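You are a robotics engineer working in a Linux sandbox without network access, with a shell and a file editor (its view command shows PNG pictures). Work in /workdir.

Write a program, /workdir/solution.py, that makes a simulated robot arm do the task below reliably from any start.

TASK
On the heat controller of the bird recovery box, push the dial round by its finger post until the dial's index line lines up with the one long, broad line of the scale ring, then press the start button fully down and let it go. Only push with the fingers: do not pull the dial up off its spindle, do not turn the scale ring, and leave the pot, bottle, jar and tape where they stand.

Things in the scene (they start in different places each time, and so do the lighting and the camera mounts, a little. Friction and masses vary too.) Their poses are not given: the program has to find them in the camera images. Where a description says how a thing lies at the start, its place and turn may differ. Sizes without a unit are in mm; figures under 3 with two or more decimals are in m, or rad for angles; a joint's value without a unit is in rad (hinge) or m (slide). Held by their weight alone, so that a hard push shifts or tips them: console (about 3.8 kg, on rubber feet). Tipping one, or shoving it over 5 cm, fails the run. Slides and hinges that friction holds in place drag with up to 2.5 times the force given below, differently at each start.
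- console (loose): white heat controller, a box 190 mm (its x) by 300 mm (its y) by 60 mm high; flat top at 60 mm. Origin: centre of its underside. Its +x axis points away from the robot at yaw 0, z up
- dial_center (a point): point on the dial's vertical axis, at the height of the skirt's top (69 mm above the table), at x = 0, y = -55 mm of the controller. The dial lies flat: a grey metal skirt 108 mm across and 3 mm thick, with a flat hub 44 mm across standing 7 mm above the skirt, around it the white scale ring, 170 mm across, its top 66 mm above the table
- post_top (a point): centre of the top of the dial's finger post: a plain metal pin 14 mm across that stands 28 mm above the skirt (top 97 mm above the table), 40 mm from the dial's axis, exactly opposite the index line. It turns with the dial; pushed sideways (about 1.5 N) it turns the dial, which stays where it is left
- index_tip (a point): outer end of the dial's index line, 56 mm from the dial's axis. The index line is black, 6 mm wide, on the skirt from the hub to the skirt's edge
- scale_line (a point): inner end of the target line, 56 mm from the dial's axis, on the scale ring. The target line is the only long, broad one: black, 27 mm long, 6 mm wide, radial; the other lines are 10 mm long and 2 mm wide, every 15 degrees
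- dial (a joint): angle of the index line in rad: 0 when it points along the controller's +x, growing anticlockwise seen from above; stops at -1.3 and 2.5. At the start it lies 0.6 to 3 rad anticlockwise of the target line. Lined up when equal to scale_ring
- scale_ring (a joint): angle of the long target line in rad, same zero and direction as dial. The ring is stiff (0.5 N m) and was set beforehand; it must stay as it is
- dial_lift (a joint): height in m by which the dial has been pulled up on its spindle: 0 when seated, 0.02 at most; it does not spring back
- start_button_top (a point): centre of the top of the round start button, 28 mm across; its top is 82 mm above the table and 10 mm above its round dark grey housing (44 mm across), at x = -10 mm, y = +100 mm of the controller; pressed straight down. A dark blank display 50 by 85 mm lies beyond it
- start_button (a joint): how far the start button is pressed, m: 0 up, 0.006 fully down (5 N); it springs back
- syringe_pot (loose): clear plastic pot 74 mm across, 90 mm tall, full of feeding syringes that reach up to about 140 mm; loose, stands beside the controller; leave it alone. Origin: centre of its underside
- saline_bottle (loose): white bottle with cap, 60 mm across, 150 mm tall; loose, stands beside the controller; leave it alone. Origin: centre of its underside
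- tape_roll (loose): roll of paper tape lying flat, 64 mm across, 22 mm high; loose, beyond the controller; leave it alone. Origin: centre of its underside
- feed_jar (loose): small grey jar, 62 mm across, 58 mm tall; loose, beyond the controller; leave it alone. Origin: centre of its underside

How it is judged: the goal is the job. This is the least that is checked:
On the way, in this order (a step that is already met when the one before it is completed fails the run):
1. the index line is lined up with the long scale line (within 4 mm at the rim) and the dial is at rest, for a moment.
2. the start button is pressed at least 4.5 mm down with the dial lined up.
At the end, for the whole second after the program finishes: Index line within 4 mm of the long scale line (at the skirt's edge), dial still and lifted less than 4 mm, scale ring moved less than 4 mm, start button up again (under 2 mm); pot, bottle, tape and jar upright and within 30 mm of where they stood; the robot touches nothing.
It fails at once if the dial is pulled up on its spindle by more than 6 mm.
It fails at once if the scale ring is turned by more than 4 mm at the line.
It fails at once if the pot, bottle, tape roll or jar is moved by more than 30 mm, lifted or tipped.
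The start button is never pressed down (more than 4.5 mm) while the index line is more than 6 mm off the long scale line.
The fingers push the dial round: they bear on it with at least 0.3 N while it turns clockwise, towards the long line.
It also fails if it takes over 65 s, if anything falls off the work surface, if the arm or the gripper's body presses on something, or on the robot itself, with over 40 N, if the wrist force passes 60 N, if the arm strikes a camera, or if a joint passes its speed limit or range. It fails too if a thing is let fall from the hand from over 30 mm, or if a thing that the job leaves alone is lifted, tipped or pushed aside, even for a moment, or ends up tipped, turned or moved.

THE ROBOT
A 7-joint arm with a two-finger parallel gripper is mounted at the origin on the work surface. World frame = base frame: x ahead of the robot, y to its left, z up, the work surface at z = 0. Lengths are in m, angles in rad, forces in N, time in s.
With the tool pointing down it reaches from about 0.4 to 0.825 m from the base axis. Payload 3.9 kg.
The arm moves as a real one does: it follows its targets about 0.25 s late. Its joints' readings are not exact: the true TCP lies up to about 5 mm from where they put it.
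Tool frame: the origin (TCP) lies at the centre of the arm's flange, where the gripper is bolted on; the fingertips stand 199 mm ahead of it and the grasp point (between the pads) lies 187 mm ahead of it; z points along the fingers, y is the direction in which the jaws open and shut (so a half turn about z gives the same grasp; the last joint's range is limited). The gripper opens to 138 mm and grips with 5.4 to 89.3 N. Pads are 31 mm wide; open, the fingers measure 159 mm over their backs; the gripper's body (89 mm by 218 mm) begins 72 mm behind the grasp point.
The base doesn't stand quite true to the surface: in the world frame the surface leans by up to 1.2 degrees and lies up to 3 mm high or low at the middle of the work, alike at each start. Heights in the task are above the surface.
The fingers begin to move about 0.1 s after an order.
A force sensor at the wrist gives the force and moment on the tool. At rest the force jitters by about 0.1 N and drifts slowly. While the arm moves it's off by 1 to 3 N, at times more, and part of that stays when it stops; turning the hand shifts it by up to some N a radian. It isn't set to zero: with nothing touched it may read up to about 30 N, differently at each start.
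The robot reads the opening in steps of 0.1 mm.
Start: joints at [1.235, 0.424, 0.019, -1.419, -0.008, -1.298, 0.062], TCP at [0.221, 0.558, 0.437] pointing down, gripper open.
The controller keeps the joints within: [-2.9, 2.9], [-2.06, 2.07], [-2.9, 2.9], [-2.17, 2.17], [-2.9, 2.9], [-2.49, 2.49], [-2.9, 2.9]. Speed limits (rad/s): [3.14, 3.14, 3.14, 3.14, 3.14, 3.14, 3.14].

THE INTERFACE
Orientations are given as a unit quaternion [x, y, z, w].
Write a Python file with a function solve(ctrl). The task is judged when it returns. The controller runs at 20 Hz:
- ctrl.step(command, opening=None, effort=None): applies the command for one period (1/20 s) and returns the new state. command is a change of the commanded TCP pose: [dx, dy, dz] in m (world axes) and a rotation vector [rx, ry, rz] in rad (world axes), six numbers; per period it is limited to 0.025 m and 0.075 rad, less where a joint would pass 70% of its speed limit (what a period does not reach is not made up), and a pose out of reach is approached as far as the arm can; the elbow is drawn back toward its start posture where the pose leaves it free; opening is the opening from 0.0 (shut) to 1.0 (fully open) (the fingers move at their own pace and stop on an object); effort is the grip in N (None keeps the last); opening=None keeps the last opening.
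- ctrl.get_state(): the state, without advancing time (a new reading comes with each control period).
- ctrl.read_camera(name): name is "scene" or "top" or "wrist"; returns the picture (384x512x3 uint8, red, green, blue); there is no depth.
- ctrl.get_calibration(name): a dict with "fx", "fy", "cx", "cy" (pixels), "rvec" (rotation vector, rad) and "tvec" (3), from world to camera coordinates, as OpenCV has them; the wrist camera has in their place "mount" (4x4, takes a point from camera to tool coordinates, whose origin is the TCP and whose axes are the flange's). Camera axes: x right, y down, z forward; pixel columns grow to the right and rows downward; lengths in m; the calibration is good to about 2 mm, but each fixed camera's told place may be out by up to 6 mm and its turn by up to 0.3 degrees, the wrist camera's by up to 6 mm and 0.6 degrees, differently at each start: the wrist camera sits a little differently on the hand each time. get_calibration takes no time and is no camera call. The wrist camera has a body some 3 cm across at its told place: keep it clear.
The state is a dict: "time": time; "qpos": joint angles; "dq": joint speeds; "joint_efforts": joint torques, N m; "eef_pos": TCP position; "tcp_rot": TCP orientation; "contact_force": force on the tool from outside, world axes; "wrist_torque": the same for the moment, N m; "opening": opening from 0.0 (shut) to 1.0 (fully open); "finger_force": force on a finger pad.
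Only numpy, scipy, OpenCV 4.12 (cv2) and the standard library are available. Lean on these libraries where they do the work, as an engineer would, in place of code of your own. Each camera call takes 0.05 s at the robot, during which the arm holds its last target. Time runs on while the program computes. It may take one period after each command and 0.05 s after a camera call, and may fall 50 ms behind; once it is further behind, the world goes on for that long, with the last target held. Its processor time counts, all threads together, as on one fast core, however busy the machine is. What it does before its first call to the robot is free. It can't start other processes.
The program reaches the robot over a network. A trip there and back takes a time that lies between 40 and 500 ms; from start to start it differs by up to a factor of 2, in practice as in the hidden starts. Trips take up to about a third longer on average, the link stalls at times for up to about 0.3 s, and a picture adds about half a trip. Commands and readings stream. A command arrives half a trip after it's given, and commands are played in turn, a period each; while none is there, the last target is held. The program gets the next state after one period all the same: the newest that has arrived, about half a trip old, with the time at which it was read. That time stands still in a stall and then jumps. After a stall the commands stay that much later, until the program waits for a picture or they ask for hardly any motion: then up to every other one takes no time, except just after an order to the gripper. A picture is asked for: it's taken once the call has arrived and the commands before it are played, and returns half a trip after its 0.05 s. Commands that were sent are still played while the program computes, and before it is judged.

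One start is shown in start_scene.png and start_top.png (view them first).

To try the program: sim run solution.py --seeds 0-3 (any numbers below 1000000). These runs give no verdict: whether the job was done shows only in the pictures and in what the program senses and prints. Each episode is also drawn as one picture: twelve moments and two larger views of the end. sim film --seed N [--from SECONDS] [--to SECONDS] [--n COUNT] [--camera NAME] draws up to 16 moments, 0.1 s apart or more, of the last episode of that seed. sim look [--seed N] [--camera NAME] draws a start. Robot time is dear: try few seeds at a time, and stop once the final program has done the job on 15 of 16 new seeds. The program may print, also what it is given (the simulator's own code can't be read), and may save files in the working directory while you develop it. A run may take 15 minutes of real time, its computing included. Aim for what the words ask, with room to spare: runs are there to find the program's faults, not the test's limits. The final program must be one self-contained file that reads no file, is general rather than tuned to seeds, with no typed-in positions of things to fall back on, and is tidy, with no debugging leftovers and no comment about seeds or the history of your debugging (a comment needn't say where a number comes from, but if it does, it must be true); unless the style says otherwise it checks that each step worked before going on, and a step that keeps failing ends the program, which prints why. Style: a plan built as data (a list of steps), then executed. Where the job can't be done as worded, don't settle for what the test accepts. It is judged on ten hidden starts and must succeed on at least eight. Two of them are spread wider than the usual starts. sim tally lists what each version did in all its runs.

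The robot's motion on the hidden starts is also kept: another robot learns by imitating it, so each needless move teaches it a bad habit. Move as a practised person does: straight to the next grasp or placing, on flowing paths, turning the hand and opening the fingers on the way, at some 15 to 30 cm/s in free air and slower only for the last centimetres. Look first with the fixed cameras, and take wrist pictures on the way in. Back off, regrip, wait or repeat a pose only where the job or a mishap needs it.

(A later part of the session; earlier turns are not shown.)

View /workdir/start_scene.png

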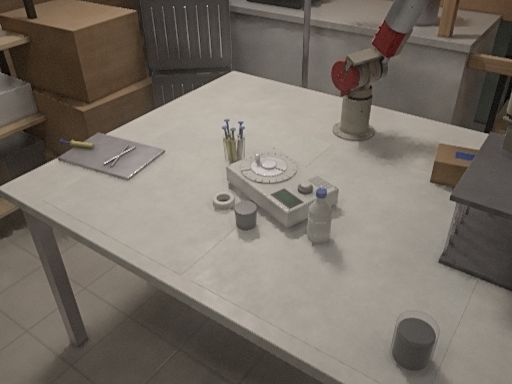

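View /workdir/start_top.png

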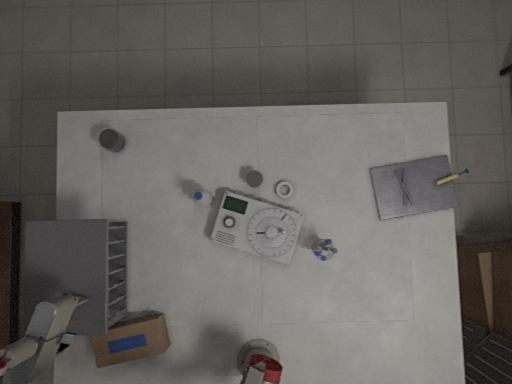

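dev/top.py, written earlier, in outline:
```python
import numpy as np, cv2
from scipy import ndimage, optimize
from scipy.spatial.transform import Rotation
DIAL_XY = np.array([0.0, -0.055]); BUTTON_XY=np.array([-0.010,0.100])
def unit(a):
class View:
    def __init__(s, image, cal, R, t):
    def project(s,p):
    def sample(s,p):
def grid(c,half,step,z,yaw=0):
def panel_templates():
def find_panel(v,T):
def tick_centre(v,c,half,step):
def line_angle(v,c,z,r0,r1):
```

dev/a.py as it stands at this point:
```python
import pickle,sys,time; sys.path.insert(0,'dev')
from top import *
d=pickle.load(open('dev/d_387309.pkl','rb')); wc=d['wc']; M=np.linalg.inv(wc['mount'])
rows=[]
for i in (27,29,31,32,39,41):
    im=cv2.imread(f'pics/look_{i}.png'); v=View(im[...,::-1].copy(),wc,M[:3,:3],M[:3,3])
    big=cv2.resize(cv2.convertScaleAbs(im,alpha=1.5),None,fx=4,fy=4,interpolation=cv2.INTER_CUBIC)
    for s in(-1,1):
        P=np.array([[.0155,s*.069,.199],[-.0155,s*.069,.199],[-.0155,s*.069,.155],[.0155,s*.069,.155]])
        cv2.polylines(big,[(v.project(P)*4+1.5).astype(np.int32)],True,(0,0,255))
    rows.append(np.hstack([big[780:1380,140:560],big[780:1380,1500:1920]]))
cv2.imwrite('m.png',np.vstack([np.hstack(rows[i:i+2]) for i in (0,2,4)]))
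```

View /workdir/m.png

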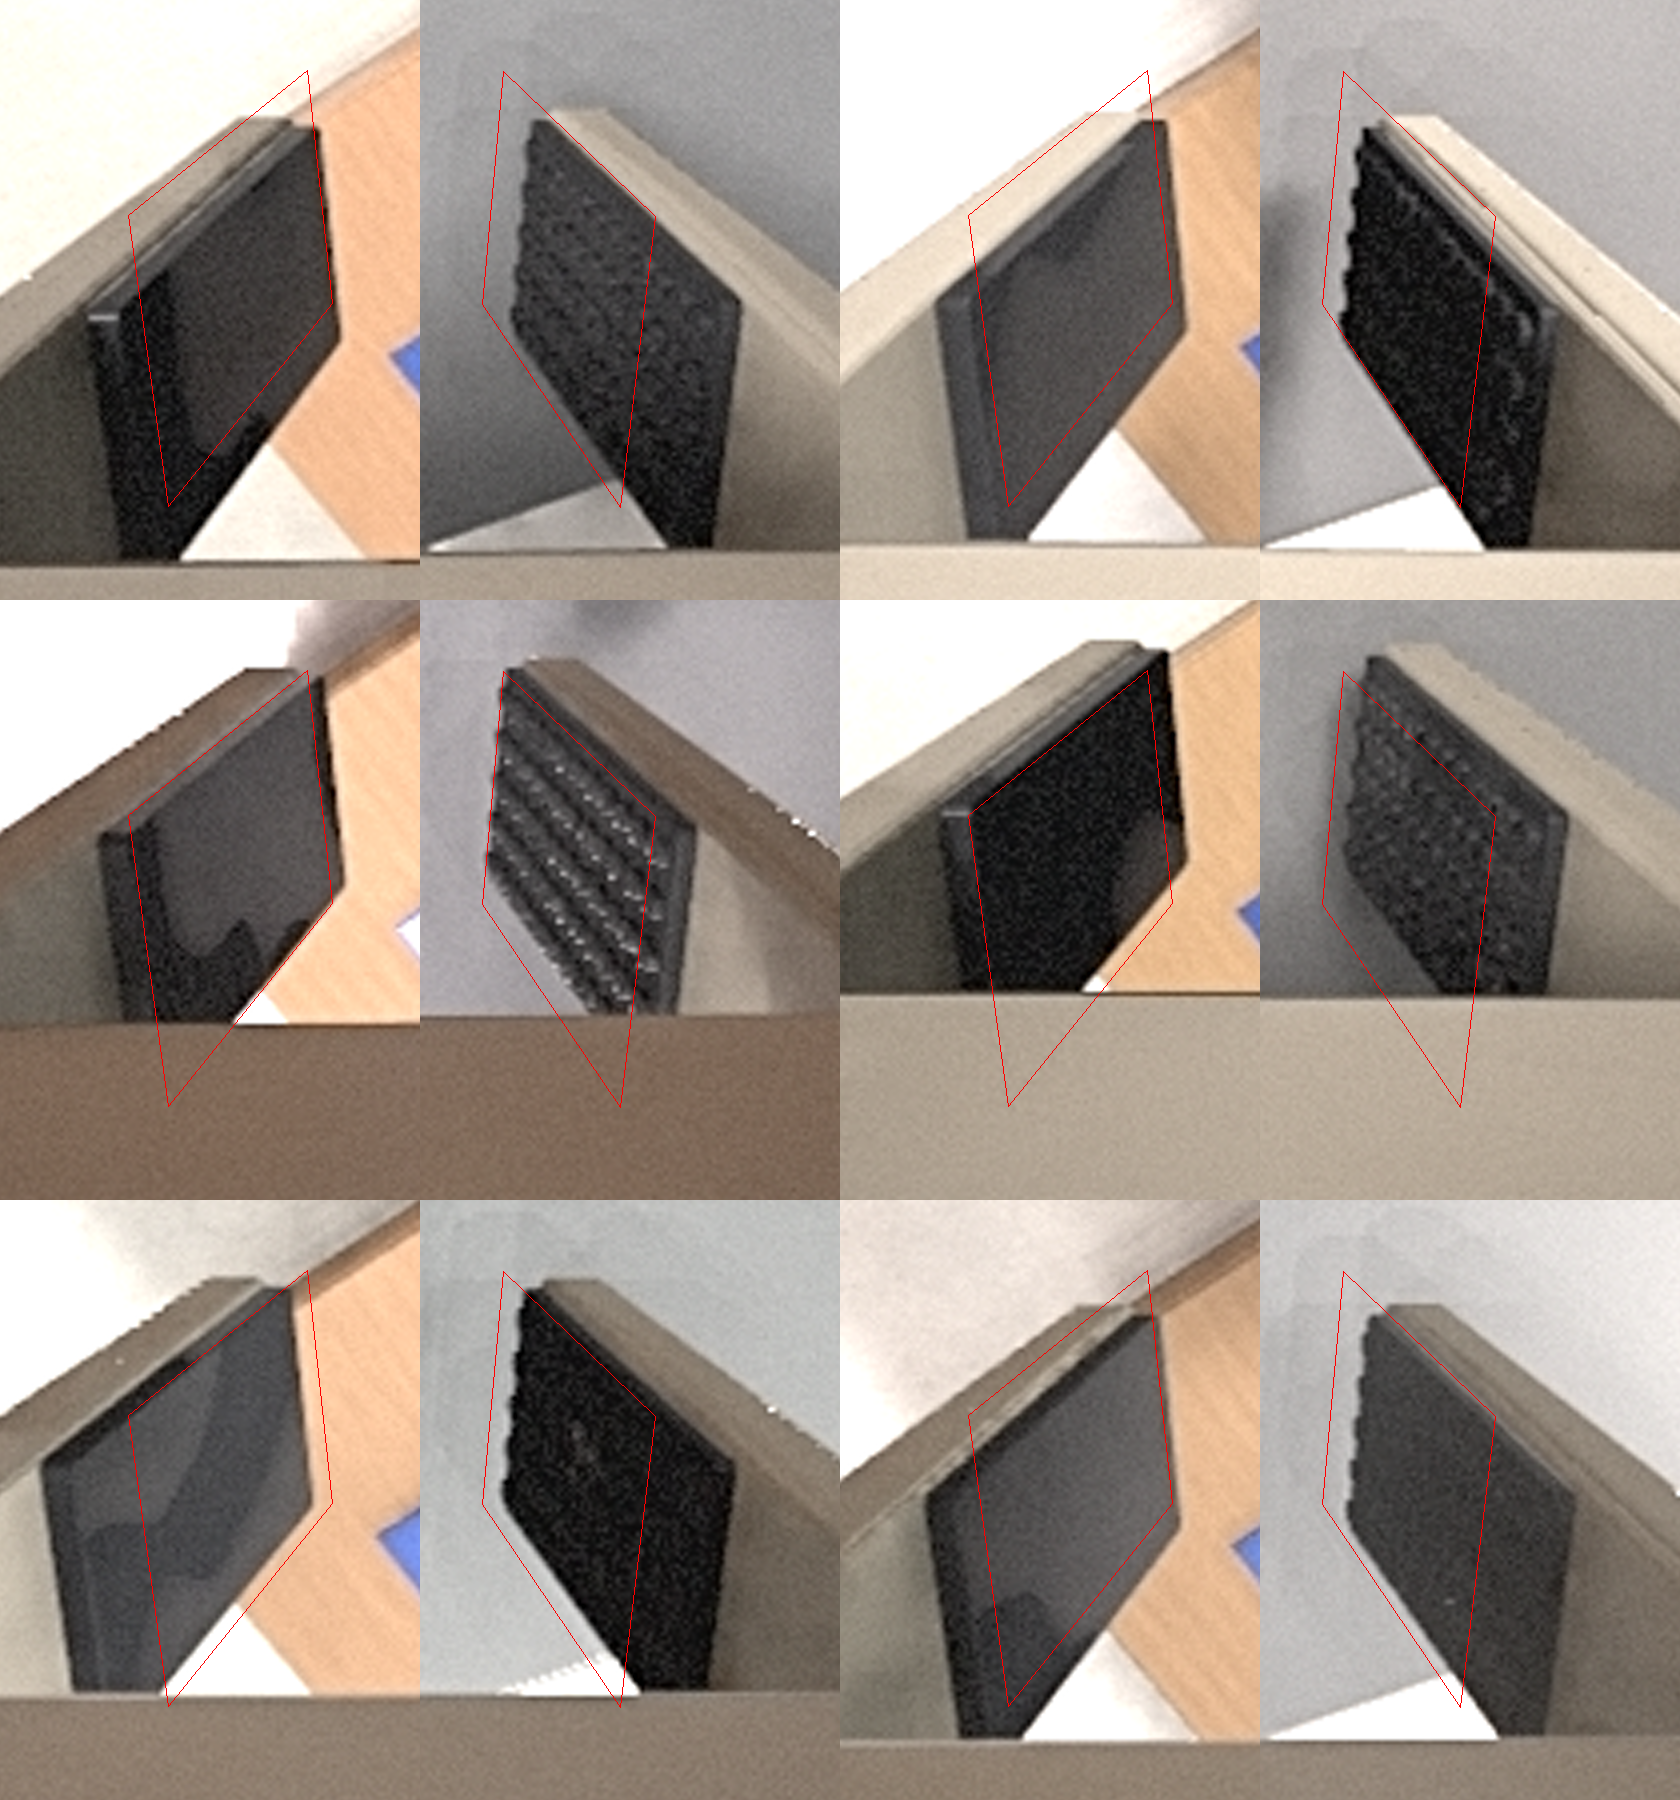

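```bash
cd /workdir; cat > dev/a.py <<'E'
import pickle,sys,time; sys.path.insert(0,'dev')
from top import *
np.set_printoptions(precision=2,suppress=True,linewidth=200)
d=pickle.load(open('dev/d_387309.pkl','rb')); wc=d['wc']; M=np.linalg.inv(wc['mount'])
def model(w0,w1,th,zt=0.199):
    P=[];N=[]
    for s in(-1,1):
        for a,b,n in (([w0-.002,s*.069,zt],[-w0+.002,s*.069,zt],[0,0,1]),([-w0,s*.069,zt-.001],[-w1,s*.069,zt-.025],[-1,0,0]),([w0,s*(.069+th),zt-.003],[w1,s*(.069+th),zt-.035],[1,0,0])):
            P.append(np.linspace(a,b,12)); N.append(np.tile(n,(12,1)))
    return np.vstack(P),np.vstack(N)
def score(v,P,N,D):
    Q=P+np.atleast_2d(D)[:,None]
    return np.clip(np.log((v.sample(Q+N*0.001)+10)/(v.sample(Q-N*0.001)+10)),-0.5,0.5).mean(1)
def fit(v,P,N):
    D=np.zeros(3)
    for half,n in((.010,15),(.0015,7)):
        u=np.linspace(-half,half,n); C=D+np.stack(np.meshgrid(u,u,u),-1).reshape(-1,3); s=score(v,P,N,C); D=C[s.argmax()]
    return D,s.max()
vs=[View(cv2.imread(f'pics/look_{i}.png')[...,::-1].copy(),wc,M[:3,:3],M[:3,3]) for i in range(27,43)]
for w0,w1,th in[(.0155,.0155,.003),(.0145,.0145,.003),(.014,.014,.003),(.014,.0155,.003),(.0145,.0155,.003),(.014,.014,.002),(.015,.015,.002),(.0135,.0145,.003),(.015,.015,0.001)]:
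    P,N=model(w0,w1,th); t=time.time(); r=[fit(v,P,N) for v in vs]
    D=np.array([x[0] for x in r])*1000
    print(w0,w1,th,D.mean(0),D.std(0),np.mean([x[1] for x in r]).round(3),np.min([x[1] for x in r]).round(3),(time.time()-t)/16)
P,N=model(.0145,.0145,.003); rows=[]
for v in vs:
    D,s=fit(v,P,N); print(D*1000,s)
    big=cv2.cvtColor(cv2.resize(cv2.convertScaleAbs(v.grey,alpha=1.5),None,fx=3,fy=3,interpolation=cv2.INTER_CUBIC),8)
    for p in v.project(P+D): cv2.circle(big,tuple((p*3+1).round().astype(int)),1,(0,0,255),-1)
    rows.append(np.hstack([big[600:980,150:400],big[600:980,1150:1400]]))
cv2.imwrite('m.png',np.vstack([np.hstack(rows[i:i+4]) for i in (0,4,8,12)]))
E
python3 dev/a.py
```

View /workdir/m.png

```text
0.0155 0.0155 0.003 [-0.92  0.93 -2.48] [2.83 2.58 3.53] 0.32 0.271 0.020964130759239197
0.0145 0.0145 0.003 [-1.3   0.81 -3.11] [2.18 2.53 2.72] 0.397 0.329 0.018921151757240295
0.014 0.014 0.003 [-1.49  0.83 -3.22] [2.29 2.49 2.61] 0.442 0.353 0.018589511513710022
0.014 0.0155 0.003 [-1.24  0.45 -4.5 ] [2.64 2.87 3.07] 0.354 0.249 0.018045932054519653
0.0145 0.0155 0.003 [-1.26  0.47 -3.61] [2.53 2.65 4.07] 0.34 0.271 0.0178530216217041
0.014 0.014 0.002 [-1.17  0.92 -3.33] [2.25 2.56 2.36] 0.454 0.396 0.019374340772628784
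0.015 0.015 0.002 [-0.71  0.92 -3.56] [2.84 2.78 2.61] 0.389 0.286 0.018512800335884094
0.0135 0.0145 0.003 [-1.46  0.77 -3.19] [2.3  2.49 2.49] 0.431 0.351 0.018640518188476562
0.015 0.015 0.001 [-0.59  0.83 -3.35] [2.33 2.5  2.57] 0.439 0.336 0.0180855393409729
[-2.86  2.36 -4.29] 0.40326315
[-2.86 -3.36 -3.86] 0.3879919
[-4.79  1.93 -1.5 ] 0.44188428
[ 0.    0.93 -5.29] 0.39316857
[-0.5   0.93  1.93] 0.32917032
[3.79 1.93 1.36] 0.34122324
[-0.93  2.86 -6.64] 0.40370718
[-0.93 -0.5  -3.79] 0.37142208
[-0.93 -0.43 -4.21] 0.393384
[-0.5   3.36 -2.93] 0.34118754
[-3.79 -2.86  0.5 ] 0.44092637
[-4.71  3.36  0.  ] 0.41790453
[ 1.43  0.5  -6.71] 0.44012916
[-0.5   4.29 -5.21] 0.46161386
[-2.79  2.43 -2.93] 0.381091
[ 0.   -4.79 -6.14] 0.40582615
```

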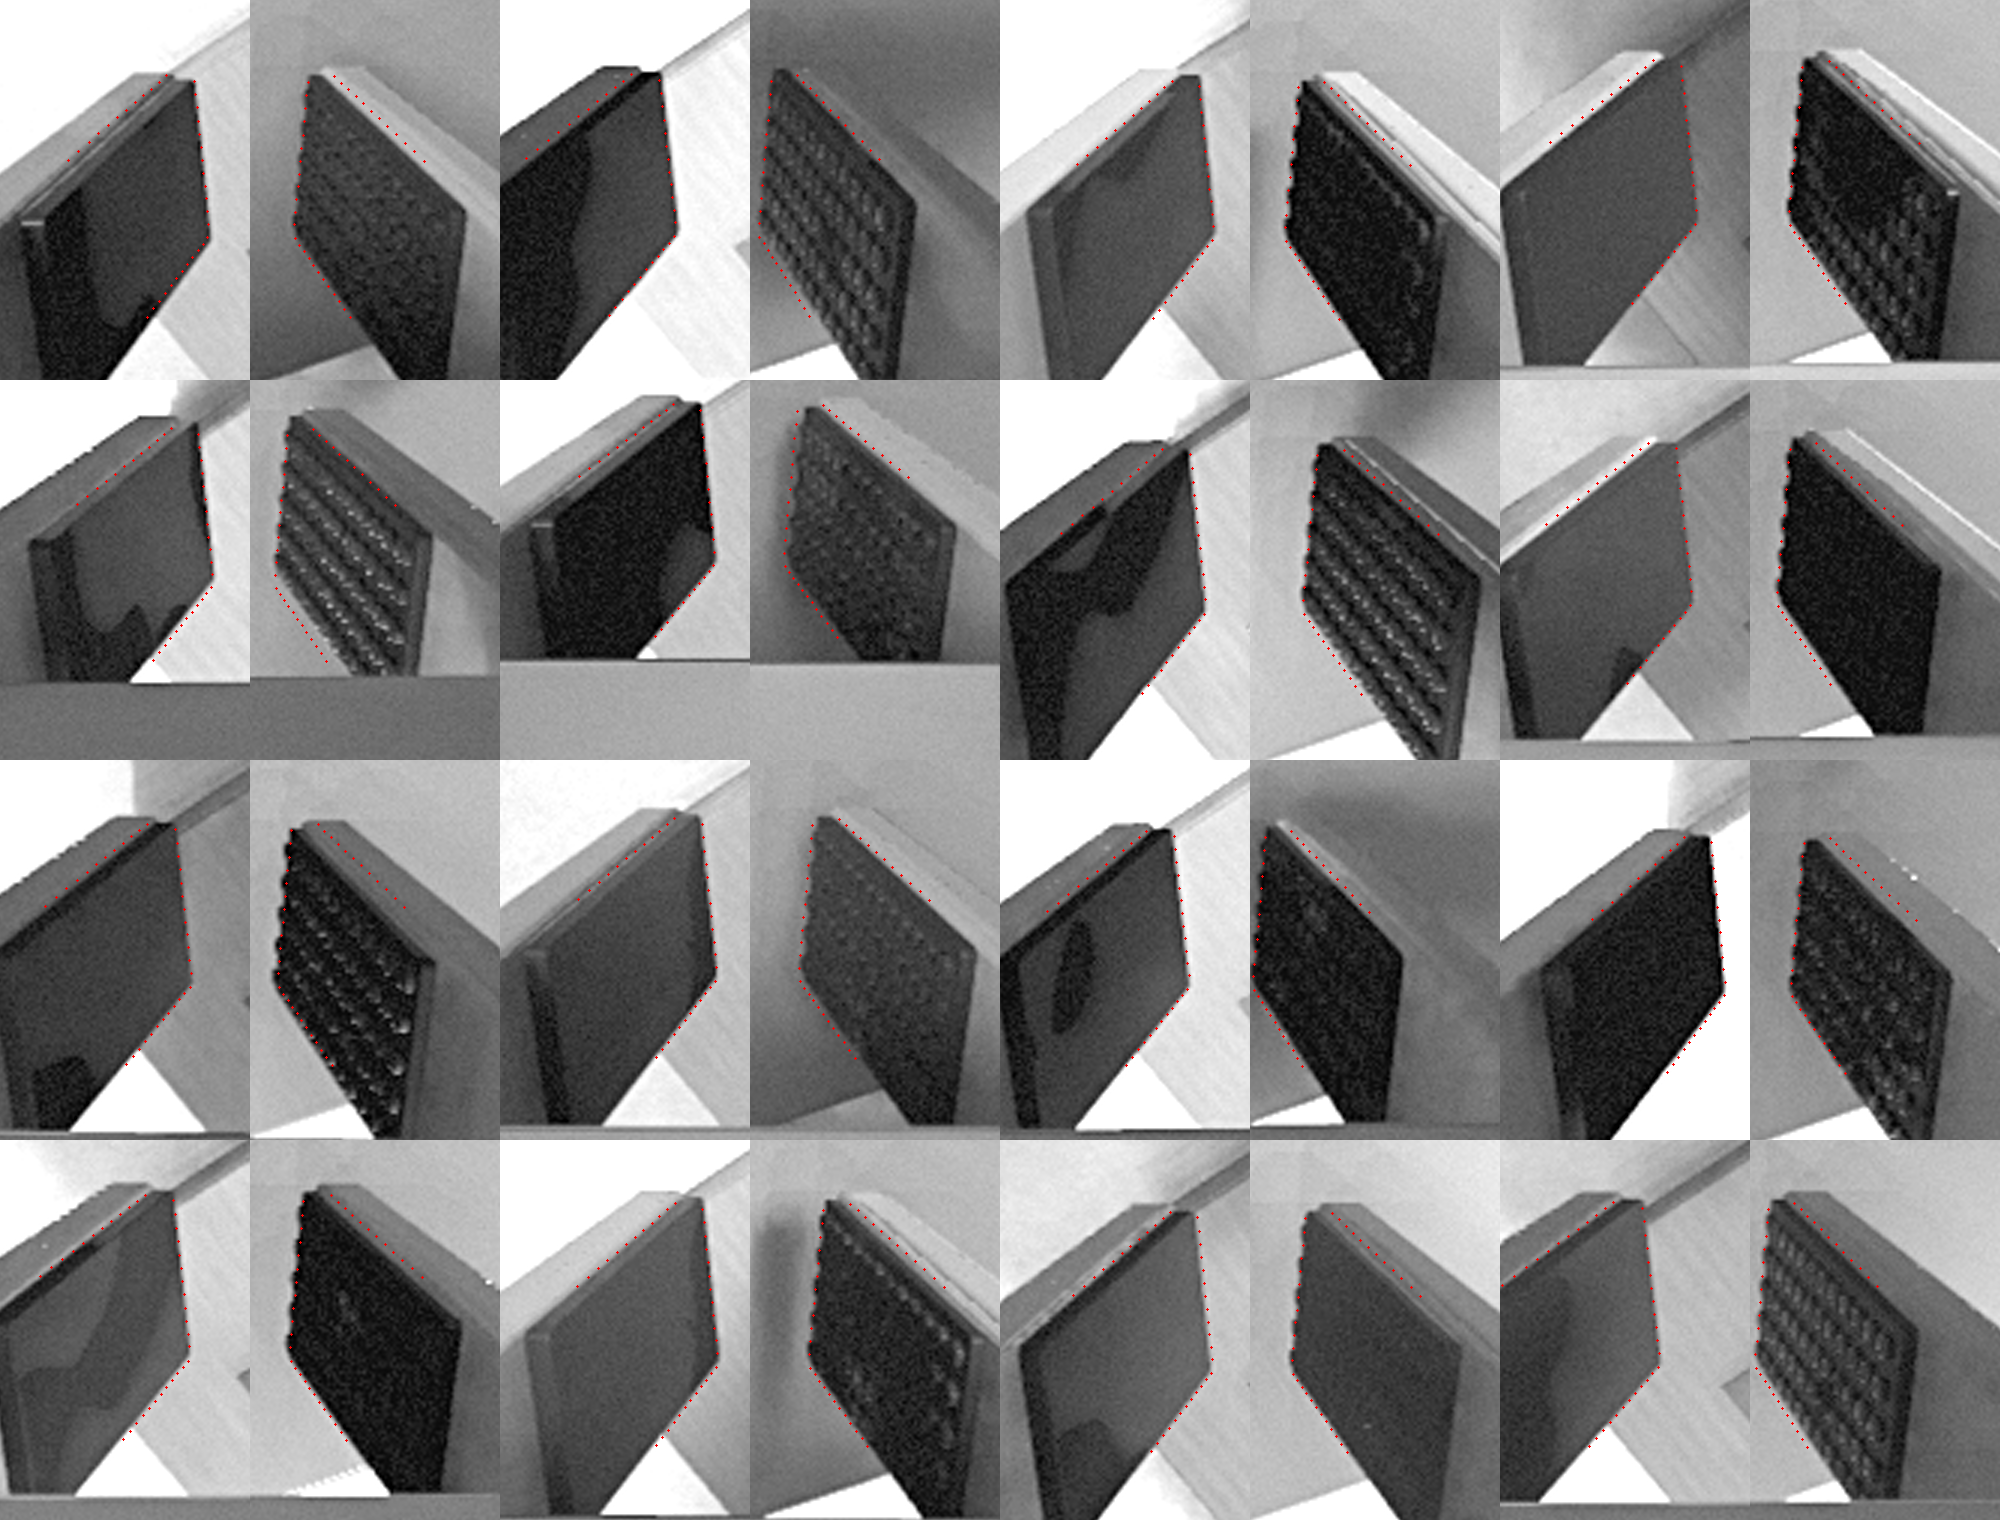

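```bash
cd /workdir; cat > solution.py <<'E'
"""Set the heat controller's dial to the long scale line, then press the start button.

The overhead camera finds the controller; the wrist camera then measures the dial. The shut
fingers push the post round with their flat back, the hand turning with the dial. The button
is pressed until the wrist sensor feels its end stop. The steps are listed in PLAN, at the end.

Positions of the hand are those of the fingertips. Angles are headings in the world frame.
"""
from dataclasses import dataclass

import cv2
import numpy as np
from scipy import ndimage, optimize
from scipy.spatial.transform import Rotation

# The controller (m); heights are above the table, xy in the controller's frame.
DIAL_XY = np.array([0.0, -0.055])
BUTTON_XY = np.array([-0.010, 0.100])
RING_Z, SKIRT_Z, HOUSING_Z, BUTTON_Z = 0.066, 0.069, 0.072, 0.082
BUTTON_TRAVEL = 0.006
RIM_RADIUS, TICK_RADIUS, TICK_COUNT = 0.056, 0.078, 24
POST_ORBIT, POST_RADIUS = 0.040, 0.007

# The robot.
PERIOD = 0.05
FINGER_LENGTH = 0.199
FINGER_THICKNESS = 0.0105
PAD_HALF_GAP, PAD_HALF_WIDTH, PAD_DEPTH, PAD_END = 0.069, 0.014, 0.002, 0.197
WRIST_TURN_LIMIT = 2.6      # heading of the hand relative to the arm's bearing

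# The motion.
HOVER_Z = 0.140             # the whole scale is in the wrist camera's view from here
PUSH_Z = 0.084              # between the top of the hub (76 mm) and of the post (97 mm)
HOP_Z = 0.115               # clear of the post
ENTRY_GAP = 0.008           # room between finger and post on the way down
EXIT_GAP = 0.005            # room between them before the fingers rise
STOP_SHORT = 0.10           # rad left of the long push, to be measured before it is pushed
AIM_ERROR = 0.0010          # index line to scale line at the rim: what the pushes aim for
MAX_ERROR = 0.0020          # and what is good enough to press the button
FREE_SPEED, FREE_ACCEL = 0.28, 0.6
TURN_RADIUS = 0.22          # m of path that one rad of turning the hand counts for
BUMP_FORCE = 15.0           # a change of wrist force that no free move or push should see
END_STOP_FORCE = 9.0        # well above the 5 N of the button's spring
ATTEMPTS = 3

UP = np.array([0.0, 0.0, 1.0])
CIRCLE = np.linspace(0, 2 * np.pi, 240, endpoint=False)


class StepFailed(Exception):
    """A step did not have its effect."""


def radial(angle):
    """Level unit vector(s) with the given heading."""
    return np.stack([np.cos(angle), np.sin(angle), np.zeros_like(angle)], axis=-1)


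def tangent(angle):
    """Level unit vector(s) a quarter turn anticlockwise of the given heading."""
    return radial(angle + np.pi / 2)


def wrap(angle):
    return (angle + np.pi) % (2 * np.pi) - np.pi


def bearing(vector):
    return np.arctan2(vector[1], vector[0])


def level_grid(centre, half, step):
    """A level square of points about centre, indexed by x and y."""
    u = np.arange(-round(half / step), round(half / step) + 1) * step
    return centre + u[:, None, None] * radial(0.0) + u[None, :, None] * tangent(0.0)


def pose_matrix(rotation, position):
    pose = np.eye(4)
    pose[:3, :3], pose[:3, 3] = rotation.as_matrix(), position
    return pose


# ------------------------------------------------------------------------------- vision

class View:
    """A picture with its camera's geometry, so that it can be read at 3D points."""

    def __init__(self, image, calibration, to_camera):
        c = calibration
        self.grey = cv2.cvtColor(image, cv2.COLOR_RGB2GRAY).astype(np.float32)
        self.intrinsics = np.array([[c["fx"], 0, c["cx"]], [0, c["fy"], c["cy"]], [0, 0, 1]])
        self.to_camera = to_camera

    def project(self, points):
        matrix = self.intrinsics @ self.to_camera[:3]
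        rays = points @ matrix[:, :3].T + matrix[:, 3]
        return rays[..., :2] / rays[..., 2:]

    def brightness(self, points):
        """Log brightness at a 2D array of points: its differences do not depend on the light."""
        pixels = self.project(points).astype(np.float32)
        return np.log(8 + cv2.remap(self.grey, pixels, None, cv2.INTER_LINEAR,
                                    borderMode=cv2.BORDER_REPLICATE))


@dataclass
class Dial:
    centre: np.ndarray      # on the axis, at the height of the scale ring
    index: float            # heading of the index line
    target: float           # heading of the long scale line

    @property
    def remaining(self):
        """Clockwise turn still to be made; negative once the index is past the target."""
        return wrap(self.index - self.target - 1.5) + 1.5

    @property
    def error(self):
        return abs(self.remaining) * RIM_RADIUS

    def height(self, z):
        """World height of something that lies z above the table."""
        return self.centre[2] + z - RING_Z


class PanelFinder:
    """Finds the end of the controller with the display, button and grille, at any yaw."""
    CELL, HALF = 0.006, 0.108
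    REACH_CENTRE, REACH_HALF = np.array([0.55, 0.0, RING_Z]), 0.51

    def __init__(self):
        self.templates = [(yaw, *self.draw(yaw)) for yaw in np.radians(np.arange(-180, 180, 8))]

    def draw(self, yaw):
        """The panel's shading and outline, centred on the button."""
        points = level_grid(np.zeros(3), self.HALF + self.CELL / 3, self.CELL / 3)
        x, y = points @ radial(yaw) + BUTTON_XY[0], points @ tangent(yaw) + BUTTON_XY[1]
        from_button = np.linalg.norm(points, axis=-1)
        housing = (from_button > 0.014) & (from_button < 0.022)
        display = (abs(x - 0.055) < 0.025) & (abs(y - 0.096) < 0.0425)
        grille = (abs(x + 0.068) < 0.020) & (abs(y - 0.098) < 0.035)
        panel = (abs(x) < 0.090) & (y > 0.038) & (y < 0.146)
        shade, mask = (cv2.resize(np.float32(layer), None, fx=1 / 3, fy=1 / 3,
                                  interpolation=cv2.INTER_AREA)
                       for layer in (-1.0 * display - 0.6 * housing - 0.2 * grille, panel))
        return shade, np.float32(mask > 0.5)

    def find(self, view):
        """Rough place of the button and yaw of the controller."""
        points = level_grid(self.REACH_CENTRE, self.REACH_HALF, self.CELL)
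        plan_view, margin = view.brightness(points), round(self.HALF / self.CELL)
        matches = []
        for yaw, shade, mask in self.templates:
            scores = cv2.matchTemplate(plan_view, shade, cv2.TM_CCOEFF_NORMED, mask=mask)
            _, score, _, (col, row) = cv2.minMaxLoc(np.nan_to_num(scores, posinf=0.0))
            matches.append((score, yaw, row + margin, col + margin))
        score, yaw, row, col = max(matches)
        if score < 0.7:
            raise StepFailed(f"no controller in the overhead picture (best match {score:.2f})")
        return points[row, col], yaw


def find_button(view, guess):
    """Centre of the button's top: a light disc inside a dark housing."""
    centres = level_grid(np.r_[guess[:2], BUTTON_Z], 0.008, 0.0005).reshape(-1, 1, 3)
    spokes = radial(CIRCLE[::10])
    top = view.brightness(centres + 0.010 * spokes)
    housing = view.brightness(centres + 0.018 * spokes + (HOUSING_Z - BUTTON_Z) * UP)
    return centres[np.argmax((top - housing).mean(axis=1)), 0]


def find_scale(view, guess, search):
    """Centre of the circle on which the ticks repeat best, and the heading of one tick."""
    centre = guess
    for half, step in ((search, 0.003), (0.003, 0.00075)):
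        centres = level_grid(centre, half, step).reshape(-1, 1, 3)
        rings = view.brightness(centres + TICK_RADIUS * radial(CIRCLE))
        dark = np.minimum(ndimage.grey_closing(rings, size=(1, 7), mode="wrap") - rings, 0.4)
        rhythm = dark @ np.exp(1j * TICK_COUNT * CIRCLE) / len(CIRCLE)
        best = np.argmax(abs(rhythm))
        centre = centres[best, 0]
    if abs(rhythm[best]) < 0.01:
        raise StepFailed("the ticks of the scale ring cannot be made out")
    return centre, np.angle(rhythm[best]) / TICK_COUNT


def find_line(view, centre, inner, outer):
    """Heading of the one black, 6 mm wide line that runs from radius inner to outer."""
    radii = np.linspace(inner, outer, 12)[:, None, None]

    def contrast(angles):
        spine, side = centre + radii * radial(angles), tangent(angles)
        middle = np.mean([view.brightness(spine + d * side) for d in (-0.0015, 0, 0.0015)], axis=0)
        flanks = np.minimum(*(view.brightness(spine + d * side) for d in (-0.006, 0.006)))
        return np.percentile(flanks - middle, 30, axis=0)

    scores = contrast(CIRCLE)
    if scores.max() < 0.12:
        raise StepFailed("a black line of the dial cannot be made out")
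    angles = CIRCLE[np.argmax(scores)] + np.linspace(-1, 1, 81) * 0.007 / radii.mean()
    profile = view.brightness(centre + radii * radial(angles)).mean(axis=0)
    half_dark = (profile.min() + min(profile[0], profile[-1])) / 2
    return np.average(angles, weights=np.clip(half_dark - profile, 1e-9, 0.05))


def read_dial(view, centre):
    return Dial(centre,
                index=find_line(view, centre + (SKIRT_Z - RING_Z) * UP, 0.029, 0.051),
                target=find_line(view, centre, 0.059, 0.080))


def fit_scale(view, guess):
    """Centre of the scale ring in 3D, from its ticks in a close picture.

    The view is tilted about that centre so that the ring lies level in it.
    """
    centre, phase = find_scale(view, guess, 0.024)
    along, across = np.meshgrid(np.linspace(-0.0085, 0.0085, 43), np.linspace(-0.005, 0.005, 26))
    model, pixels = [], []
    for angle in phase + np.arange(TICK_COUNT) * 2 * np.pi / TICK_COUNT:
        patch = (centre + (TICK_RADIUS + along[..., None]) * radial(angle)
                 + across[..., None] * tangent(angle))
        shade = view.brightness(patch)
        labels, count = ndimage.label(shade < np.median(shade) - 0.4)
        if count == 0:
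            continue
        blob = labels == 1 + np.argmax(np.bincount(labels.ravel())[1:])
        if 0.008 < np.ptp(along[blob]) < 0.012 and np.ptp(across[blob]) < 0.0035:
            model.append(TICK_RADIUS * radial(angle))
            pixels.append(view.project(patch[blob].mean(axis=0)))
    if len(model) < 8:
        raise StepFailed(f"only {len(model)} ticks of the scale are in the wrist picture")

    def residuals(pose):
        ticks = centre + pose[:3] + Rotation.from_rotvec(pose[3:]).apply(model)
        return np.r_[(view.project(ticks) - pixels).ravel(), 15 * pose[3:5]]

    fit = optimize.least_squares(residuals, np.zeros(6), loss="soft_l1", f_scale=0.5, x_scale="jac")
    if np.median(abs(fit.fun)) > 0.7:
        raise StepFailed("the ticks in the wrist picture do not fit the scale ring")
    centre, tilt = centre + fit.x[:3], Rotation.from_rotvec(fit.x[3:] * [1, 1, 0])
    view.to_camera = view.to_camera @ pose_matrix(tilt, centre - tilt.apply(centre))
    print('  fit',len(model),np.round(centre*1000,1),np.round(fit.x[3:]*1000,1),np.std(fit.fun).round(2))#DBG
    return centre


def find_pads(view):
    """How far the open, dark pads seem shifted in the tool frame, from their outlines."""
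    points, normals = [], []
    for y in (-PAD_HALF_GAP, PAD_HALF_GAP):
        w, z, root = PAD_HALF_WIDTH, PAD_END, y + np.sign(y) * PAD_DEPTH
        for start, end, normal in (([w - 0.002, y, z], [0.002 - w, y, z], [0, 0, 1]),
                                   ([-w, y, z - 0.001], [-w, y, z - 0.025], [-1, 0, 0]),
                                   ([w, root, z - 0.003], [w, root, z - 0.035], [1, 0, 0])):
            points.append(np.linspace(start, end, 12))
            normals.append(np.tile(normal, (12, 1)))
    points, reach = np.vstack(points), 0.001 * np.vstack(normals)
    shift = np.zeros(3)
    for half, count in ((0.010, 15), (0.0016, 9)):
        u = np.linspace(-half, half, count)
        shifts = shift + np.stack(np.meshgrid(u, u, u), axis=-1).reshape(-1, 1, 3)
        edge = view.brightness(points + shifts + reach) - view.brightness(points + shifts - reach)
        scores = np.tanh(2 * edge).mean(axis=1)
        shift = shifts[np.argmax(scores), 0]
    print('  pads',np.round(shift*1000,1),scores.max().round(2))#DBG
    if scores.max() < 0.35:
        raise StepFailed("the finger pads cannot be made out in the wrist picture")
    return shift
E
cat > dev/a.py <<'E'
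import pickle,sys,time; sys.path.insert(0,'.')
from solution import *
cv2.setNumThreads(1)
np.set_printoptions(precision=3,suppress=True,linewidth=200)
d=pickle.load(open('dev/d_387309.pkl','rb')); wc=d['wc']; M=wc['mount'].copy()
for i in range(27,43): find_pads(View(cv2.imread(f'pics/look_{i}.png')[...,::-1].copy(),wc,np.linalg.inv(M)))
M[:3,3]-=find_pads(View(d['pics'][0][1],wc,np.linalg.inv(M)))
for tag,im,sb,sa,n in d['pics'][1:-1]:
    v=View(im,wc,np.linalg.inv(pose_matrix(Rotation.from_quat(sa['tcp_rot']),sa['eef_pos'])@M))
    t=time.time(); D=read_dial(v,fit_scale(v,d['c'])); print(tag,D,D.remaining,time.time()-t)
F=PanelFinder(); c=d['cal']
for i in [0]+list(range(1,9))+list(range(11,27)):
    v=View(cv2.imread(f'pics/look_{i}.png')[...,::-1].copy() if i else d['top'],c,pose_matrix(Rotation.from_rotvec(c['rvec']),c['tvec']))
    t=time.time(); b0,yaw=F.find(v); b=find_button(v,b0); o=DIAL_XY-BUTTON_XY
    c0=np.r_[b[:2],RING_Z]+o[0]*radial(yaw)+o[1]*tangent(yaw); cc,_=find_scale(v,c0,0.021); D=read_dial(v,cc)
    print(i,(b-b0)[:2]*1000,(cc-c0)[:2]*1000,'%.1f'%(1000*np.linalg.norm((cc-b)[:2])),'%.2f %.2f %.2f'%(D.index,D.target,time.time()-t))
E
python3 dev/a.py
```

```text
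  pads [-3.9  3.3 -4.5] 0.74
  pads [-2.5 -2.9 -1.4] 0.81
  pads [-4.7  1.4 -2.1] 0.74
  pads [-0.4  1.  -3. ] 0.83
  pads [0.6 1.4 3.9] 0.71
  pads [3.5 2.5 2.2] 0.86
  pads [-0.4  2.9 -5.1] 0.86
  pads [-0.8 -0.4 -2.2] 0.85
  pads [-1.8 -1.4 -3.9] 0.74
  pads [-0.4  3.5 -2.7] 0.74
  pads [-3.7 -2.9  2.5] 0.91
  pads [-4.7  3.3  1.4] 0.93
  pads [ 1.8  0.4 -4.3] 0.92
  pads [ 0.   4.3 -3.3] 0.86
  pads [  1.4   5.7 -10.4] 0.57
  pads [ 0.6 -4.7 -4.3] 0.82
  pads [-4.7  1.4 -2.1] 0.75
  fit 21 [ 624.8 -114.2   62.1] [-5.   8.1 -6.5] 0.15
arrive Dial(centre=array([ 0.625, -0.114,  0.062]), index=np.float64(1.6279142784741307), target=np.float64(6.023952432230334)) 1.887147153423383 0.018596887588500977
  fit 21 [ 621.7 -111.    64.6] [-3.4 13.5  2.9] 0.13
arrive2 Dial(centre=array([ 0.622, -0.111,  0.065]), index=np.float64(1.6271923050525294), target=np.float64(6.020126926642668)) 1.8902506855894483 0.017313718795776367
  fit 21 [ 620.1 -110.1   65.9] [-4.6  9.4 -4. ] 0.2
rest Dial(centre=array([ 0.62 , -0.11 ,  0.066]), index=np.float64(1.6210822676260632), target=np.float64(6.017608941167128)) 1.886658633638521 0.01697683334350586
  fit 19 [ 619.6 -110.1   65.7] [-4.9 13.4 -1.2] 0.15
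low Dial(centre=array([ 0.62 , -0.11 ,  0.066]), index=np.float64(1.6214396627495862), target=np.float64(6.015689661730922)) 1.888935308198251 0.016238927841186523
  fit 17 [ 619.2 -110.1   66.3] [-10.   17.6   3.4] 0.16
end0 Dial(centre=array([ 0.619, -0.11 ,  0.066]), index=np.float64(1.5836167434516102), target=np.float64(5.977208243372627)) 1.889593807258569 0.016565561294555664
  fit 19 [ 619.1 -110.3   66.1] [-11.3  17.2  12.1] 0.19
end Dial(centre=array([ 0.619, -0.11 ,  0.066]), index=np.float64(1.6227448235129132), target=np.float64(6.016349948420585)) 1.8895801822719145 0.015727519989013672
  fit 17 [ 619.  -110.4   65.9] [-6.4 14.9  4.4] 0.23
nudge Dial(centre=array([ 0.619, -0.11 ,  0.066]), index=np.float64(1.621375802471813), target=np.float64(6.016179884793982)) 1.888381224857417 0.015320301055908203
  fit 20 [ 619.  -110.5   66.1] [-9.4 16.3 13.6] 0.22
nudge Dial(centre=array([ 0.619, -0.11 ,  0.066]), index=np.float64(1.625273644352805), target=np.float64(6.01622859505141)) 1.8922303564809813 0.01621532440185547
  fit 18 [ 619.  -110.5   66.1] [-10.1  17.9   1.2] 0.17
nudge Dial(centre=array([ 0.619, -0.11 ,  0.066]), index=np.float64(1.622646185367019), target=np.float64(6.015926887890376)) 1.8899046046562296 0.01632213592529297
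0 [ 1.  -0.5] [0. 0.] 155.3 1.62 6.01 0.20
1 [-1.5  2.5] [-5.25 -4.5 ] 158.4 2.17 0.41 0.20
2 [ 0.  -2.5] [8.25 2.25] 155.6 1.80 6.08 0.20
3 [ 0.5 -0.5] [ 0.   -0.75] 156.1 1.61 6.02 0.20
4 [-2.5  0.5] [-10.5  -6. ] 157.1 1.81 5.79 0.19
5 [3. 3.] [-12.75  -2.25] 156.4 1.46 6.23 0.19
6 [-0.5  0.5] [-3.75 -2.25] 157.1 1.52 5.51 0.19
7 [ 2.  -0.5] [-5.25 -3.75] 158.4 1.76 0.52 0.19
8 [2.  2.5] [-0.75 -2.25] 157.5 2.05 5.86 0.19
11 [0.5 0. ] [-9.75 -4.5 ] 157.4 1.63 0.46 0.19
12 [2. 1.] [3.75 2.25] 155.4 2.52 0.62 0.19
13 [ 0.5 -0.5] [ 2.25 -1.5 ] 156.2 0.91 5.77 0.19
14 [0.5 3. ] [-9.   1.5] 155.4 1.76 5.31 0.20
15 [ 1.5 -1. ] [-5.25 -1.5 ] 156.2 1.35 5.91 0.20
16 [-1. -2.] [0.75 0.75] 154.6 1.99 5.42 0.20
17 [-3.  -1.5] [-4.5  -5.25] 157.6 2.10 0.45 0.20
18 [2.  3.5] [-7.5  3. ] 154.8 0.83 5.78 0.20
19 [-1.5 -1.5] [ 1.5  -0.75] 156.1 1.07 6.20 0.19
20 [-2.   1.5] [-4.5  -2.25] 158.8 1.12 5.31 0.20
21 [0.5 0. ] [-6.   1.5] 155.7 1.27 0.07 0.19
22 [ 1.5 -0.5] [6. 0.] 155.4 1.79 5.78 0.19
23 [-2. -4.] [11.25 -1.5 ] 155.6 1.03 5.82 0.20
24 [-1.5 -2.5] [ 8.25 -3.75] 158.1 1.92 6.12 0.20
25 [-1.5  0.5] [-2.25 -6.  ] 160.0 2.40 0.07 0.20
26 [ 2.5 -1.5] [-3.75  2.25] 154.3 1.60 5.92 0.20
```

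```bash
cd /workdir; python3 - <<'E'
import re
s=open('solution.py').read()
s=s.replace("points, reach = np.vstack(points), 0.001 * np.vstack(normals)","points, normals = np.vstack(points), np.vstack(normals)")
s=s.replace("for half, count in ((0.010, 15), (0.0016, 9)):","for half, count, span in ((0.009, 15, 0.002), (0.003, 9, 0.001), (0.0009, 7, 0.001)):")
s=s.replace("        edge = view.brightness(points + shifts + reach) - view.brightness(points + shifts - reach)","        outline, reach = points + shifts, span * normals\n        edge = view.brightness(outline + reach) - view.brightness(outline - reach)")
open('solution.py','w').write(s)
E
for s in $(seq 16 47); do sim look --seed $s --camera wrist >/dev/null; done
cat > dev/a.py <<'E'
import pickle,sys,time; sys.path.insert(0,'.')
from solution import *
np.set_printoptions(precision=3,suppress=True,linewidth=200)
d=pickle.load(open('dev/d_387309.pkl','rb')); wc=d['wc']; M=wc['mount'].copy()
D=np.array([find_pads(View(cv2.imread(f'pics/look_{i}.png')[...,::-1].copy(),wc,np.linalg.inv(M))) for i in range(27,75)])*1000
print(D.mean(0),D.std(0))
def fk(q,L):
    R=Rotation.identity(); p=np.array([0,0,L[0]])
    for ax,a,l in zip('zyzyzyz',q*[1,1,1,-1,1,-1,1],[0,L[1],0,L[2],0,L[3],0]):
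        R=R*Rotation.from_euler(ax,a); p=p+R.apply([0,0,l])
    return p
S=[s for _,_,s in d['log'][::6]]
r=optimize.least_squares(lambda L:np.ravel([fk(s['qpos'],L)-s['eef_pos'] for s in S]),[.4,.44,.41,.27]); print(r.x,np.std(r.fun))
for _,_,s in d['log'][::20]: print(s['qpos'],s['eef_pos'],abs(s['dq']).max())
E
python3 dev/a.py
```

```text
  pads [-3.9  3.3 -4.8] 0.77
  pads [-2.5 -3.  -1.6] 0.82
  pads [-4.3  2.1  0.4] 0.87
  pads [-0.3  1.  -3.2] 0.84
  pads [0.7 1.3 3.9] 0.72
  pads [3.6 2.6 2.1] 0.85
  pads [-0.5  2.9 -4.8] 0.87
  pads [-0.8 -0.3 -2. ] 0.85
  pads [-1.3 -0.8 -1.6] 0.82
  pads [-0.2  3.6 -1.7] 0.77
  pads [-3.6 -2.9  2.6] 0.91
  pads [-4.7  3.   1. ] 0.94
  pads [ 1.6  0.3 -4.3] 0.92
  pads [ 0.   4.3 -3.2] 0.87
  pads [-2.9  2.1 -1.3] 0.82
  pads [ 0.5 -4.7 -4.3] 0.82
  pads [-3.3  0.  -3.4] 0.85
  pads [ 3.1  0.3 -3.8] 0.78
  pads [-3.3  1.7 -4.7] 0.92
  pads [-1.3 -2.1 -0.7] 0.91
  pads [-0.3  1.  -2.6] 0.84
  pads [ 1.9  1.6 -1.7] 0.85
  pads [-2.3  2.1  1.3] 0.82
  pads [-1.6  1.7 -5.4] 0.92
  pads [ 4.3 -3.6  1.6] 0.92
  pads [-2.9 -2.9 -1.1] 0.9
  pads [-4.6 -0.4 -2. ] 0.91
  pads [0.1 4.8 1.6] 0.92
  pads [ 2.8 -1.3  1.7] 0.93
  pads [-3.6  1.6 -3.4] 0.9
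  pads [-3.3  0.8  1.8] 0.92
  pads [ 2.6  5.6 -1.6] 0.88
  pads [ 0.5 -0.3 -3.2] 0.87
  pads [4.8 1.  0.3] 0.96
  pads [-3.6 -1.  -1.1] 0.91
  pads [-3.8  2.1  3.6] 0.78
  pads [0.8 3.3 2.3] 0.86
  pads [-1.7 -0.4  3.6] 0.83
  pads [-2.9  2.1 -2.1] 0.83
  pads [ 1.7  3.6 -0.8] 0.91
  pads [-1.  -3.1  4.2] 0.85
  pads [ 3.   1.3 -5.1] 0.94
  pads [-0.7 -1.3 -0.7] 0.83
  pads [ 3.9  1.  -1.9] 0.91
  pads [-1.9 -2.6 -4.7] 0.87
  pads [-3.   1.   1.3] 0.95
  pads [ 3.3  1.2 -3. ] 0.76
  pads [1.8 0.5 3.6] 0.85
[-0.6    0.712 -1.03 ] [2.634 2.288 2.718]
[1.997 0.435 0.427 1.837] 0.01515206692031041
[ 1.24   0.424  0.026 -1.42  -0.004 -1.3    0.063] [0.215 0.56  0.437] 0.0024935414449769474
[ 1.123  0.326 -0.026 -1.564 -0.001 -1.245 -0.147] [0.276 0.472 0.439] 0.5440631384587273
[ 0.625  0.236 -0.184 -1.7    0.043 -1.206 -0.981] [0.445 0.191 0.437] 0.9842555979806733
[ 0.015  0.504 -0.157 -1.409  0.08  -1.229 -1.707] [ 0.608 -0.086  0.4  ] 0.41833280756792934
[-0.147  0.637 -0.057 -1.276  0.041 -1.223 -1.823] [ 0.661 -0.153  0.359] 0.03408113628013944
[-0.162  0.661 -0.03  -1.338  0.025 -1.136 -1.812] [ 0.66  -0.152  0.318] 0.05104156735703498
[-0.156  0.642 -0.056 -1.392  0.041 -1.107 -1.636] [ 0.642 -0.156  0.312] 0.6827436328842976
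[ 0.006  0.609 -0.288 -1.498  0.182 -1.06  -0.566] [ 0.597 -0.14   0.313] 1.1197475093305518
[ 0.06   0.589 -0.314 -1.535  0.191 -1.046 -0.005] [ 0.587 -0.118  0.315] 0.10158298830656107
[-0.004  0.562 -0.209 -1.555  0.121 -1.035  0.052] [ 0.587 -0.118  0.315] 0.054168502462300254
[-0.039  0.549 -0.152 -1.567  0.084 -1.03   0.083] [ 0.587 -0.117  0.315] 0.030550529635769087
[-0.054  0.541 -0.108 -1.574  0.055 -1.028  0.124] [ 0.589 -0.109  0.314] 0.16471929247040876
[ 0.138  0.621 -0.037 -1.422  0.017 -1.097  0.387] [0.651 0.041 0.315] 0.08543761013343534
```

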